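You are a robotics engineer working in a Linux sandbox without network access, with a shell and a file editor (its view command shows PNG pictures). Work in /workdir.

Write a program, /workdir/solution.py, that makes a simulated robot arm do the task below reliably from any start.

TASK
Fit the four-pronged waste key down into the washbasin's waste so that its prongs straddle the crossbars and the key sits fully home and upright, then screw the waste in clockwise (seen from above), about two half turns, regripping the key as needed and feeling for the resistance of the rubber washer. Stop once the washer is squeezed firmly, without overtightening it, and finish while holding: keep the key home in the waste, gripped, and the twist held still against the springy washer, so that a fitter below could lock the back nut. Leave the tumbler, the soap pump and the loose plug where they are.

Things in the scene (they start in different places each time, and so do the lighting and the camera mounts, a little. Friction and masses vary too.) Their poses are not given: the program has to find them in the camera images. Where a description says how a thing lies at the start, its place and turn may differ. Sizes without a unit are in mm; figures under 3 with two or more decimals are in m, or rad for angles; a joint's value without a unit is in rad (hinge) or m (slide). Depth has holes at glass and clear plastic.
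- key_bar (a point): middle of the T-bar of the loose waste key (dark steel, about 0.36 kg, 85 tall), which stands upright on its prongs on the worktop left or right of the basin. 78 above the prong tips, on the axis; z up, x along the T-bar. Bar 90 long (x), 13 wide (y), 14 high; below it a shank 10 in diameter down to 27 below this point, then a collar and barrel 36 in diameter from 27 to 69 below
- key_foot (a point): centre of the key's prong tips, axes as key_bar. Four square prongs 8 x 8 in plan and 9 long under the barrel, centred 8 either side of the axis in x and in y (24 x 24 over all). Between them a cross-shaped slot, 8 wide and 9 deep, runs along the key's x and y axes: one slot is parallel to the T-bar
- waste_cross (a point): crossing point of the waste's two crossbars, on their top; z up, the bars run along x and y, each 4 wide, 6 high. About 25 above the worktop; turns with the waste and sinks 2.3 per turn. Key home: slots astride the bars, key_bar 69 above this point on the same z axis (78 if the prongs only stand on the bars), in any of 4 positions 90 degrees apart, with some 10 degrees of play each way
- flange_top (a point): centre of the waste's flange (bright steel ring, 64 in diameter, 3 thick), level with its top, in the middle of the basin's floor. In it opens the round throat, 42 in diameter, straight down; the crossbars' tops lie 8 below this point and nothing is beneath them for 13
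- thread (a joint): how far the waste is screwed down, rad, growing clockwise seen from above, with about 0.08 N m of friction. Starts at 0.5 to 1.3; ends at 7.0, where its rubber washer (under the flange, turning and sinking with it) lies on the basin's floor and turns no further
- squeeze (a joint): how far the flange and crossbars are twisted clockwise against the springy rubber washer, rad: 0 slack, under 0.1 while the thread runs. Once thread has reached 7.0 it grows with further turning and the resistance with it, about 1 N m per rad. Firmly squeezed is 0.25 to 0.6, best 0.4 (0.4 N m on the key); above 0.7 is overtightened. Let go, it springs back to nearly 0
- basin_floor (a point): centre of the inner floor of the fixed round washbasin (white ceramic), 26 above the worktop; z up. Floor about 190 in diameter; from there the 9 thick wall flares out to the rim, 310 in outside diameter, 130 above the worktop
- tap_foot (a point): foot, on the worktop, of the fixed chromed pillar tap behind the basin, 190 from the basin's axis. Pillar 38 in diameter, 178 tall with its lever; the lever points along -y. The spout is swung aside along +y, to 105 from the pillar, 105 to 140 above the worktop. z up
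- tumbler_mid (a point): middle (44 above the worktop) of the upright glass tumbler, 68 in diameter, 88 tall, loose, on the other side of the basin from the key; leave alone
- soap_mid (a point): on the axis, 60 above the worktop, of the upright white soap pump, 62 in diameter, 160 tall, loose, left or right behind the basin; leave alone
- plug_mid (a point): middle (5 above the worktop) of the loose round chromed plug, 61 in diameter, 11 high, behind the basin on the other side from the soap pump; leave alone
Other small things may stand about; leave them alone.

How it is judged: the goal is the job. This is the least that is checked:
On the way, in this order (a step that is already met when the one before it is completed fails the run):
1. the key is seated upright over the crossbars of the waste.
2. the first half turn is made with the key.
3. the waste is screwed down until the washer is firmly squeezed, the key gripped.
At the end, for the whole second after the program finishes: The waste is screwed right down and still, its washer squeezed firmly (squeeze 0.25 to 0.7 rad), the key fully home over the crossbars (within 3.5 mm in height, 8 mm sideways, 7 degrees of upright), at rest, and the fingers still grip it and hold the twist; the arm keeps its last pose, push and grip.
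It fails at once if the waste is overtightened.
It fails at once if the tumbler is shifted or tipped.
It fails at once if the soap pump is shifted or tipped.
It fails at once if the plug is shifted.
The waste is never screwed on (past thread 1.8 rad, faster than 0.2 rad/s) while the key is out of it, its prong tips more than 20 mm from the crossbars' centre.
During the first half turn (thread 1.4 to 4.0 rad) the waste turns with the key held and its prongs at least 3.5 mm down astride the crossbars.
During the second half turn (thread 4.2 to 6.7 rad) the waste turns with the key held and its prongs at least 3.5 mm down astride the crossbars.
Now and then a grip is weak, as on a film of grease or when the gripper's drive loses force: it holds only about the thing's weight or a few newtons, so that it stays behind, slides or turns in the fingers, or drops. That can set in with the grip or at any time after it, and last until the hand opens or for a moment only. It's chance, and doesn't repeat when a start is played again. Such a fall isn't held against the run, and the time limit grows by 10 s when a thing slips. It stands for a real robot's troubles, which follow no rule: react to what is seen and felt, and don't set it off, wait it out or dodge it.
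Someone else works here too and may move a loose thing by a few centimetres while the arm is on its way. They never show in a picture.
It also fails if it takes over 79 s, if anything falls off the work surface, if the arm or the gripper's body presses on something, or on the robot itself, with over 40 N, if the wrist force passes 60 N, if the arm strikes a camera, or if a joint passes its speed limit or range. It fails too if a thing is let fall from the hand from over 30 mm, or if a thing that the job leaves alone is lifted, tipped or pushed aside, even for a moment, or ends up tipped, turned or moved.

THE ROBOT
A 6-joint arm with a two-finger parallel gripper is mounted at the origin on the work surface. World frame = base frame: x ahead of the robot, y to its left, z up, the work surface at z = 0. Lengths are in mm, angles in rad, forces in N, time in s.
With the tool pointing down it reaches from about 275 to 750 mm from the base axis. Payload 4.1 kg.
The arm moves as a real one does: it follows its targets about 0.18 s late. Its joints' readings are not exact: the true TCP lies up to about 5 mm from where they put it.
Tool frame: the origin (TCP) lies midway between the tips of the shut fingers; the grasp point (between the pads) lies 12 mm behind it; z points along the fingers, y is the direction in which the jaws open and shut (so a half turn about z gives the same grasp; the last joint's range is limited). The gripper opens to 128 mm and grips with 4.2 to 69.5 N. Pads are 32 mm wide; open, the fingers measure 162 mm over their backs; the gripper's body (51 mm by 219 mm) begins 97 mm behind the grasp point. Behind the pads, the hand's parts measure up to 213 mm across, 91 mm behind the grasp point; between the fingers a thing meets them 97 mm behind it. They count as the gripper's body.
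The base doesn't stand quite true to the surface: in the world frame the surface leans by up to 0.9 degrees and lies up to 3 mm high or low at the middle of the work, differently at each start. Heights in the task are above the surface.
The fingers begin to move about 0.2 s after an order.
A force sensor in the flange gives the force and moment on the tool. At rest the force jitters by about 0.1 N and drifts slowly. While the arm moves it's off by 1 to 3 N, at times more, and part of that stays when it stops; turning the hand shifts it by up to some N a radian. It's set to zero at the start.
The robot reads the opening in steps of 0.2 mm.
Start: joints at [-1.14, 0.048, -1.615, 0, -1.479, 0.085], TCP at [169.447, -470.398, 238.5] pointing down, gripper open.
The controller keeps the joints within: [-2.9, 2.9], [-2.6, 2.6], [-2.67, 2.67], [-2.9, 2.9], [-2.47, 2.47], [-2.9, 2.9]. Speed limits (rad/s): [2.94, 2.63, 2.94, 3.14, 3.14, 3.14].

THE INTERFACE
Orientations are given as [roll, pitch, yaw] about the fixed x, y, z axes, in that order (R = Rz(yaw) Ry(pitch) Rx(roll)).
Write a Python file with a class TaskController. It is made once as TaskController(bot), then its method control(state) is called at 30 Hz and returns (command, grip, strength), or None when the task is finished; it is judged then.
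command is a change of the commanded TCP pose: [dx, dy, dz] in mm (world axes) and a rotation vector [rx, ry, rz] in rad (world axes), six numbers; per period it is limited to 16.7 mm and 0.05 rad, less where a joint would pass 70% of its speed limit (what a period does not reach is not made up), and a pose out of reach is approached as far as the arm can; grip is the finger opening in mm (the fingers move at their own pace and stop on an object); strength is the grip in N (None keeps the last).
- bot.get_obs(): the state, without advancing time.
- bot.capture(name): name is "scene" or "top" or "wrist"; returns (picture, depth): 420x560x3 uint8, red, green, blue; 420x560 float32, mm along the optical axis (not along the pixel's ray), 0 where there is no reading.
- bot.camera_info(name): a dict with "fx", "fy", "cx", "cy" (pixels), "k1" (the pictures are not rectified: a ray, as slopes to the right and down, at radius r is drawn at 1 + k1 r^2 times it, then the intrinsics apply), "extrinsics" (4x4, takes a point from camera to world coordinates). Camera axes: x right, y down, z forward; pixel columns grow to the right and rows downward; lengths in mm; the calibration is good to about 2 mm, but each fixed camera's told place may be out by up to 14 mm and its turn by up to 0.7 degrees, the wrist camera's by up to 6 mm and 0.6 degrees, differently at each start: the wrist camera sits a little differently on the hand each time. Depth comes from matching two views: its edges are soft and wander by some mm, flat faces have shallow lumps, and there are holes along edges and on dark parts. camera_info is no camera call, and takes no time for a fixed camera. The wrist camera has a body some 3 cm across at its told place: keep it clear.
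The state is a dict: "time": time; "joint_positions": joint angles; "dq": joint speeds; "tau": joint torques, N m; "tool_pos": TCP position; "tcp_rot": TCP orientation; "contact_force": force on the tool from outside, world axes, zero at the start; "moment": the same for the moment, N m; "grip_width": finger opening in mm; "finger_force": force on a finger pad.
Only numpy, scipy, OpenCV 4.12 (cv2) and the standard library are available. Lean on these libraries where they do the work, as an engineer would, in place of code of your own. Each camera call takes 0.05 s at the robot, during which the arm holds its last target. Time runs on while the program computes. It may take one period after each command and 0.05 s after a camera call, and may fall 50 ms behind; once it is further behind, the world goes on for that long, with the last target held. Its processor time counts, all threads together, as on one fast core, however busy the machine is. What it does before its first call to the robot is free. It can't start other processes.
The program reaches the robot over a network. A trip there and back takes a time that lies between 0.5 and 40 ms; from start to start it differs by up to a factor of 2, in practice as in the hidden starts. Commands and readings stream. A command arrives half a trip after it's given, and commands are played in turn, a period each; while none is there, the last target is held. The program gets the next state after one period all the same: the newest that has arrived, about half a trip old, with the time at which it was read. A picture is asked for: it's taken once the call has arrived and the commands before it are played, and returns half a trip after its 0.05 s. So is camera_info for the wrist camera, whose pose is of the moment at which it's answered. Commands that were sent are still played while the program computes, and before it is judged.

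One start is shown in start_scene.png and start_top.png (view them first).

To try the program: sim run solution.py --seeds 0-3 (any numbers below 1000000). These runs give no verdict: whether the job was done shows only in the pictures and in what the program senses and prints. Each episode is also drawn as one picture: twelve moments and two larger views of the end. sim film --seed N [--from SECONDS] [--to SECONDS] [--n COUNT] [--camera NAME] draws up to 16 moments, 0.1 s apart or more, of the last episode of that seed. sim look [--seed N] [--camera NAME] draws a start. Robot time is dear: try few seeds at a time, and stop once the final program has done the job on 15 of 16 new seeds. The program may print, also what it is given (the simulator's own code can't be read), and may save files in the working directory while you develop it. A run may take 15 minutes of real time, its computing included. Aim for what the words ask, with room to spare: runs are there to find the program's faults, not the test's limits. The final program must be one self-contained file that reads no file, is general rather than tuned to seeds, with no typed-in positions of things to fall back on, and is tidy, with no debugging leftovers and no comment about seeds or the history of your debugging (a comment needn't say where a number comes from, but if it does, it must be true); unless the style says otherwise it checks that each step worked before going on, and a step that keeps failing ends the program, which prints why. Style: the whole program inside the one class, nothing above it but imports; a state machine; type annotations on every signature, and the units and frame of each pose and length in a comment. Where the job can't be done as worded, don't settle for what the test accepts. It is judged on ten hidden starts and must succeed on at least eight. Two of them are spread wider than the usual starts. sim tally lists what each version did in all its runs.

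View /workdir/start_scene.png

View /workdir/start_top.png

```bash
cd /workdir; ls -la; sim --help; sim run --help; sim film --help; sim look --help; nproc; python3 -c "import matplotlib; print(matplotlib.__version__)"
```

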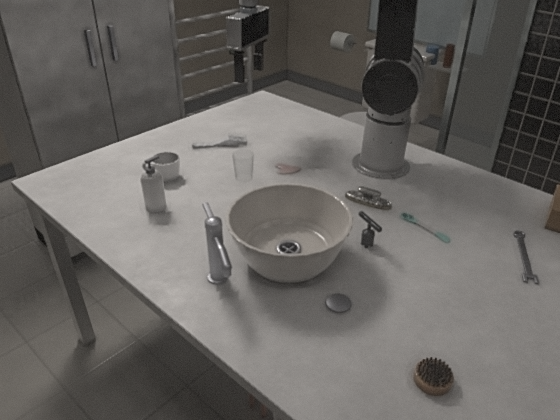

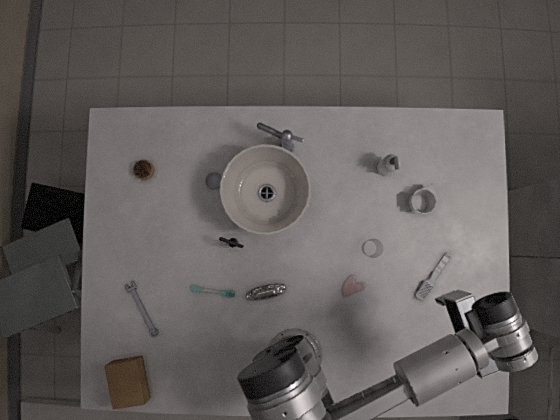

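```text
total 628
drwxr-xr-x  3 agent agent   4096 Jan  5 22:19 .
drwxr-xr-x 23 root  root    4096 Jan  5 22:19 ..
drwxr-xr-x  2 agent agent   4096 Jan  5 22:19 pics
-rw-r--r--  1 agent agent 306585 Jan  1  1970 start_scene.png
-rw-r--r--  1 agent agent 321774 Jan  1  1970 start_top.png
usage: sim [-h] {run,look,film,tally} ...

positional arguments:
  {run,look,film,tally}

options:
  -h, --help            show this help message and exit
usage: sim run [-h] [--seeds SEEDS] [--film] program

positional arguments:
  program

options:
  -h, --help     show this help message and exit
  --seeds SEEDS
  --film
usage: sim film [-h] [--seed SEED] [--from START] [--to STOP] [--n N]
                [--camera CAMERA]

options:
  -h, --help       show this help message and exit
  --seed SEED
  --from START
  --to STOP
  --n N
  --camera CAMERA
usage: sim look [-h] [--seed SEED] [--camera CAMERA]

options:
  -h, --help       show this help message and exit
  --seed SEED
  --camera CAMERA
4
Traceback (most recent call last):
  File "<string>", line 1, in <module>
    import matplotlib; print(matplotlib.__version__)
    ^^^^^^^^^^^^^^^^^
ModuleNotFoundError: No module named 'matplotlib'
```

```bash
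cd /workdir; for s in 1 2 3 4 5 6; do sim look --seed $s --camera top; done; sim look --seed 1 --camera wrist; ls pics; sim tally
```

```text
picture: /workdir/pics/look_1.png
picture: /workdir/pics/look_2.png
picture: /workdir/pics/look_3.png
picture: /workdir/pics/look_4.png
picture: /workdir/pics/look_5.png
picture: /workdir/pics/look_6.png
picture: /workdir/pics/look_7.png
look_1.png
look_2.png
look_3.png
look_4.png
look_5.png
look_6.png
look_7.png
no runs yet
```

```bash
cd /workdir; python3 -c "
import cv2,numpy as np
im=[cv2.imread(f'pics/look_{i}.png') for i in range(1,8)]
print([i.shape for i in im])
cv2.imwrite('m.png',np.vstack([np.hstack(im[:3]),np.hstack(im[3:6])]))"
```

View /workdir/m.png

View /workdir/pics/look_7.png

```text
[(420, 560, 3), (420, 560, 3), (420, 560, 3), (420, 560, 3), (420, 560, 3), (420, 560, 3), (420, 560, 3)]
```

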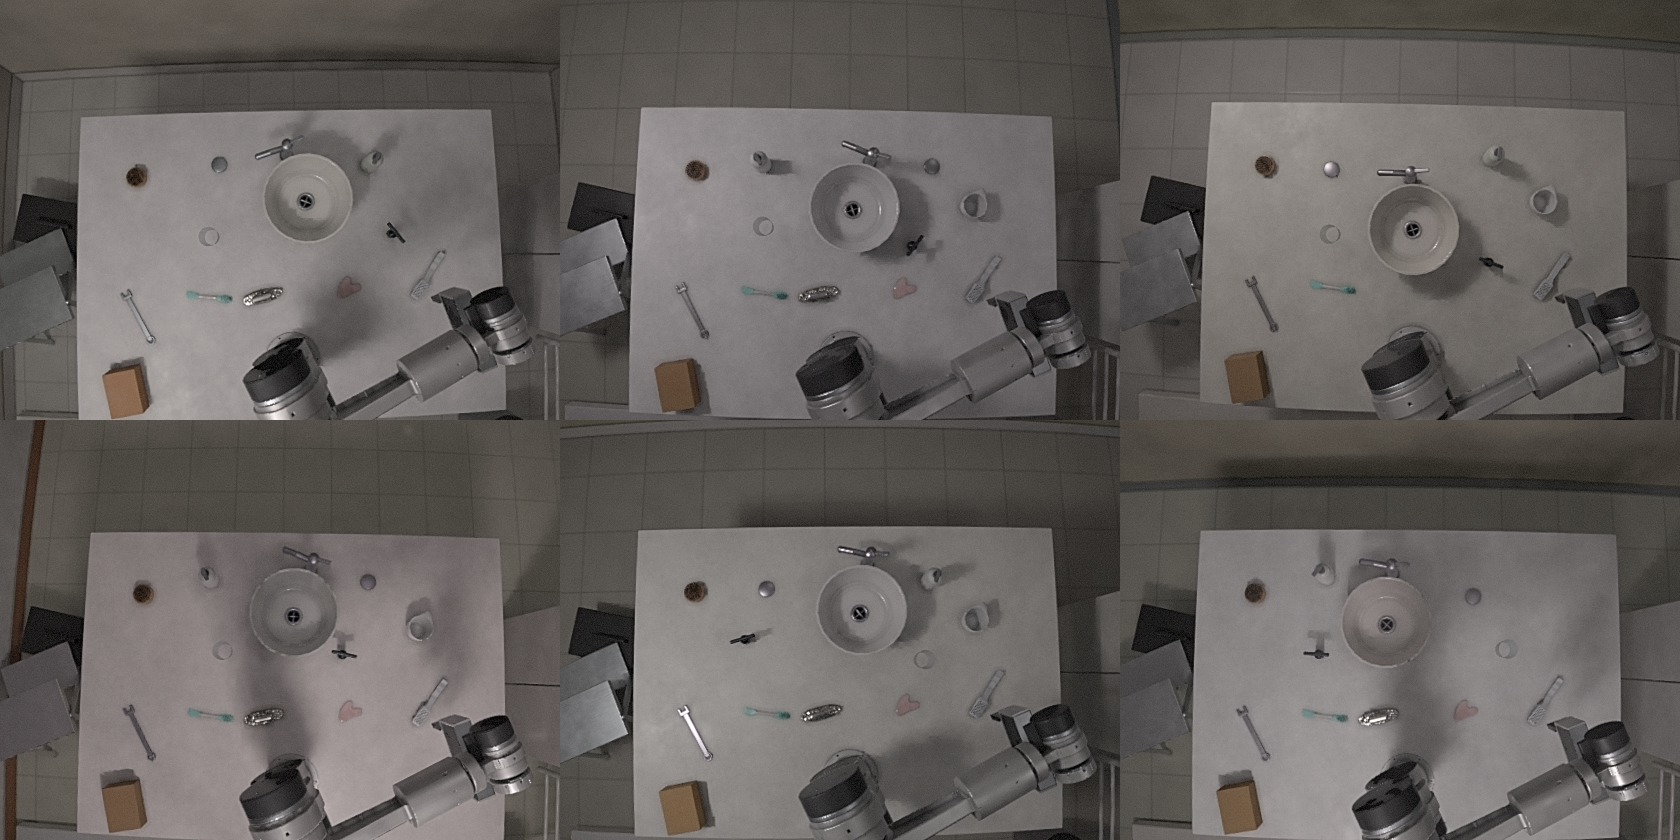

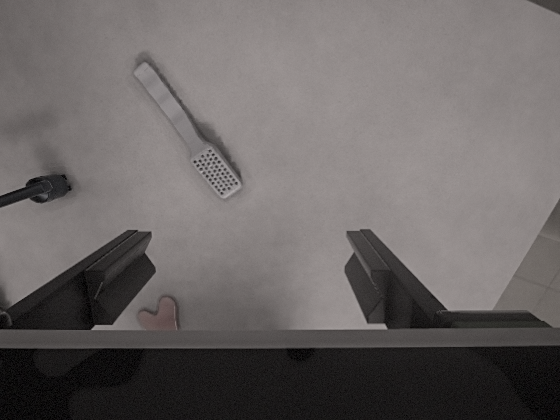

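```bash
cd /workdir; mkdir -p d; cat > probe0.py <<'E'
import numpy as np, pickle, time
class TaskController:
    def __init__(s,bot):
        s.bot=bot
    def control(s,st):
        out={'st':st}
        for n in ('scene','top','wrist'):
            out[n]=(s.bot.capture(n),s.bot.camera_info(n))
        tag=int(abs(out['top'][1]['extrinsics'][0][3])*1000)
        print(tag); pickle.dump(out,open(f'd/s_{tag}.pkl','wb'))
        np.set_printoptions(precision=3,suppress=True)
        print(st)
        for n in ('scene','top','wrist'): print(n,out[n][1])
        return None
E
sim run probe0.py --seeds 0-4; ls d
```

```text
seed 0: ran (1.52 s)
  peaks (forces smoothed over 0.04 s; joint_speed as a share of its limit): {'wrist_N': 0.03, 'joint_speed': 0.0}
  printed:
    414596
    {'time': 0.0, 'joint_positions': array([-1.14 ,  0.049, -1.614,  0.   , -1.479,  0.085]), 'dq': array([ 0.002, -0.001, -0.004, -0.002, -0.004,  0.   ]), 'tau': array([ -0.151, -32.53 ,  32.214,  -1.408,   0.074,   0.007]), 'tool_pos': array([ 169.456, -470.352,  238.328]), 'tcp_rot': array([-3.142,  0.   , -1.225]), 'contact_force': array([0., 0., 0.]), 'moment': array([-0.   , -0.001,  0.   ]), 'finger_force': 0.0, 'grip_width': 128.466}
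    scene {'fx': 485.7061458085294, 'fy': 485.7061458085294, 'cx': 294.84443334148625, 'cy': 212.88006436923854, 'k1': -0.05716984821903453, 'extrinsics': array([[  -0.664,    0.429,   -0.613, 1293.539],
           [   0.748,    0.403,   -0.528,  734.63 ],
           [   0.021,   -0.808,   -0.588,  839.072],
           [   0.   ,    0.   ,    0.   ,    1.   ]])}
    top {'fx': 414.8835078506075, 'fy': 414.8835078506075, 'cx': 279.2067459459548, 'cy': 215.55823245118899, 'k1': -0.09616266082894248, 'extrinsics': array([[  -0.013,   -0.997,    0.073,  414.596],
           [  -1.   ,    0.014,    0.007,   21.231],
           [  -0.008,   -0.073,   -0.997, 1506.496],
           [   0.   ,    0.   ,    0.   ,    1.   ]])}
    wrist {'fx': 307.98125468323934, 'fy': 307.98125468323934, 'cx': 279.1742010071711, 'cy': 205.31266048256424, 'k1': -0.010672565389860323, 'extrinsics': array([[  -0.941,   -0.328,   -0.087,  181.242],
           [  -0.34 ,    0.91 ,    0.24 , -551.61 ],
           [   0.   ,    0.255,   -0.967,  431.893],
           [   0.   ,    0.   ,    0.   ,    1.   ]])}
seed 1: ran (1.48 s)
  peaks (forces smoothed over 0.04 s; joint_speed as a share of its limit): {'wrist_N': 0.02, 'joint_speed': 0.0}
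  printed:
    405680
    {'time': 0.0, 'joint_positions': array([-1.14 ,  0.048, -1.616,  0.   , -1.479,  0.085]), 'dq': array([-0.001,  0.001, -0.004, -0.   ,  0.004,  0.003]), 'tau': array([  0.369, -36.787,  30.319,  -1.337,   0.075,   0.016]), 'tool_pos': array([ 169.256, -469.929,  237.967]), 'tcp_rot': array([ 3.142,  0.001, -1.225]), 'contact_force': array([0., 0., 0.]), 'moment': array([0.006, 0.004, 0.002]), 'finger_force': 0.0, 'grip_width': 128.466}
    scene {'fx': 485.7061458085294, 'fy': 485.7061458085294, 'cx': 294.84443334148625, 'cy': 212.88006436923854, 'k1': -0.05716984821903453, 'extrinsics': array([[  -0.65 ,    0.424,   -0.631, 1309.243],
           [   0.76 ,    0.38 ,   -0.528,  723.174],
           [   0.016,   -0.822,   -0.569,  774.175],
           [   0.   ,    0.   ,    0.   ,    1.   ]])}
    top {'fx': 414.8835078506075, 'fy': 414.8835078506075, 'cx': 279.2067459459548, 'cy': 215.55823245118899, 'k1': -0.09616266082894248, 'extrinsics': array([[  -0.02 ,   -0.997,    0.07 ,  405.681],
           [  -1.   ,    0.02 ,    0.006,   48.65 ],
           [  -0.007,   -0.069,   -0.998, 1519.893],
           [   0.   ,    0.   ,    0.   ,    1.   ]])}
    wrist {'fx': 307.98125468323934, 'fy': 307.98125468323934, 'cx': 279.1742010071711, 'cy': 205.31266048256424, 'k1': -0.010672565389860323, 'extrinsics': array([[  -0.941,   -0.328,   -0.087,  181.101],
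           [  -0.339,    0.909,    0.24 , -551.323],
           [   0.   ,    0.256,   -0.967,  431.499],
           [   0.   ,    0.   ,    0.   ,    1.   ]])}
seed 2: ran (1.49 s)
  peaks (forces smoothed over 0.04 s; joint_speed as a share of its limit): {'wrist_N': 0.04, 'joint_speed': 0.0}
  printed:
    401203
    {'time': 0.0, 'joint_positions': array([-1.14 ,  0.048, -1.614,  0.   , -1.479,  0.085]), 'dq': array([-0.001, -0.002,  0.002,  0.001,  0.003, -0.003]), 'tau': array([ -0.272, -36.642,  32.214,  -1.425,   0.08 ,  -0.012]), 'tool_pos': array([ 169.491, -470.353,  238.499]), 'tcp_rot': array([-3.142,  0.   , -1.225]), 'contact_force': array([0., 0., 0.]), 'moment': array([-0.   ,  0.001,  0.001]), 'finger_force': 0.0, 'grip_width': 128.466}
    scene {'fx': 485.7061458085294, 'fy': 485.7061458085294, 'cx': 294.84443334148625, 'cy': 212.88006436923854, 'k1': -0.05716984821903453, 'extrinsics': array([[  -0.66 ,    0.445,   -0.605, 1307.91 ],
           [   0.751,    0.381,   -0.54 ,  745.752],
           [  -0.01 ,   -0.811,   -0.585,  817.509],
           [   0.   ,    0.   ,    0.   ,    1.   ]])}
    top {'fx': 414.8835078506075, 'fy': 414.8835078506075, 'cx': 279.2067459459548, 'cy': 215.55823245118899, 'k1': -0.09616266082894248, 'extrinsics': array([[   0.013,   -0.996,    0.085,  401.203],
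           [  -1.   ,   -0.014,   -0.007,   44.582],
           [   0.008,   -0.085,   -0.996, 1532.107],
           [   0.   ,    0.   ,    0.   ,    1.   ]])}
    wrist {'fx': 307.98125468323934, 'fy': 307.98125468323934, 'cx': 279.1742010071711, 'cy': 205.31266048256424, 'k1': -0.010672565389860323, 'extrinsics': array([[  -0.941,   -0.328,   -0.087,  181.227],
           [  -0.34 ,    0.91 ,    0.239, -551.57 ],
           [   0.   ,    0.255,   -0.967,  432.109],
           [   0.   ,    0.   ,    0.   ,    1.   ]])}
seed 3: ran (1.5 s)
  peaks (forces smoothed over 0.04 s; joint_speed as a share of its limit): {'wrist_N': 0.03, 'joint_speed': 0.0}
  printed:
    394561
    {'time': 0.0, 'joint_positions': array([-1.14 ,  0.049, -1.616,  0.   , -1.479,  0.085]), 'dq': array([-0.002,  0.002,  0.001,  0.002, -0.001, -0.002]), 'tau': array([ -0.474, -33.028,  30.254,  -1.442,   0.034,  -0.002]), 'tool_pos': array([ 169.271, -469.902,  237.769]), 'tcp_rot': array([ 3.142,  0.002, -1.225]), 'contact_force': array([0., 0., 0.]), 'moment': array([-0.005,  0.001,  0.004]), 'finger_force': 0.0, 'grip_width': 128.466}
    scene {'fx': 485.7061458085294, 'fy': 485.7061458085294, 'cx': 294.84443334148625, 'cy': 212.88006436923854, 'k1': -0.05716984821903453, 'extrinsics': array([[  -0.661,    0.451,   -0.6  , 1299.728],
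           [   0.75 ,    0.38 ,   -0.541,  737.055],
           [  -0.016,   -0.808,   -0.589,  823.009],
           [   0.   ,    0.   ,    0.   ,    1.   ]])}
    top {'fx': 414.8835078506075, 'fy': 414.8835078506075, 'cx': 279.2067459459548, 'cy': 215.55823245118899, 'k1': -0.09616266082894248, 'extrinsics': array([[   0.024,   -0.997,    0.069,  394.562],
           [  -1.   ,   -0.023,    0.007,   37.623],
           [  -0.006,   -0.069,   -0.998, 1528.198],
           [   0.   ,    0.   ,    0.   ,    1.   ]])}
    wrist {'fx': 307.98125468323934, 'fy': 307.98125468323934, 'cx': 279.1742010071711, 'cy': 205.31266048256424, 'k1': -0.010672565389860323, 'extrinsics': array([[  -0.941,   -0.328,   -0.087,  181.133],
           [  -0.34 ,    0.909,    0.241, -551.36 ],
           [   0.   ,    0.256,   -0.967,  431.275],
           [   0.   ,    0.   ,    0.   ,    1.   ]])}
seed 4: ran (1.5 s)
  peaks (forces smoothed over 0.04 s; joint_speed as a share of its limit): {'wrist_N': 0.02, 'joint_speed': 0.0}
  printed:
    402901
    {'time': 0.0, 'joint_positions': array([-1.14 ,  0.048, -1.614,  0.   , -1.479,  0.085]), 'dq': array([-0.   ,  0.001, -0.001, -0.002, -0.002,  0.001]), 'tau': array([  0.308, -36.974,  32.161,  -1.344,   0.034,  -0.009]), 'tool_pos': array([ 169.481, -470.368,  238.495]), 'tcp_rot': array([-3.141,  0.   , -1.225]), 'contact_force': array([0., 0., 0.]), 'moment': array([ 0.001, -0.002,  0.008]), 'finger_force': 0.0, 'grip_width': 128.466}
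    scene {'fx': 485.7061458085294, 'fy': 485.7061458085294, 'cx': 294.84443334148625, 'cy': 212.88006436923854, 'k1': -0.05716984821903453, 'extrinsics': array([[  -0.65 ,    0.423,   -0.632, 1315.782],
           [   0.76 ,    0.361,   -0.541,  765.395],
           [  -0.001,   -0.831,   -0.556,  810.968],
           [   0.   ,    0.   ,    0.   ,    1.   ]])}
    top {'fx': 414.8835078506075, 'fy': 414.8835078506075, 'cx': 279.2067459459548, 'cy': 215.55823245118899, 'k1': -0.09616266082894248, 'extrinsics': array([[   0.007,   -0.997,    0.075,  402.901],
           [  -1.   ,   -0.006,    0.011,   37.161],
           [  -0.01 ,   -0.075,   -0.997, 1522.519],
           [   0.   ,    0.   ,    0.   ,    1.   ]])}
    wrist {'fx': 307.98125468323934, 'fy': 307.98125468323934, 'cx': 279.1742010071711, 'cy': 205.31266048256424, 'k1': -0.010672565389860323, 'extrinsics': array([[  -0.941,   -0.328,   -0.087,  181.214],
           [  -0.339,    0.91 ,    0.239, -551.573],
           [   0.   ,    0.255,   -0.967,  432.113],
           [   0.   ,    0.   ,    0.   ,    1.   ]])}
5 run
s_394561.pkl
s_401203.pkl
s_402901.pkl
s_405680.pkl
s_414596.pkl
```

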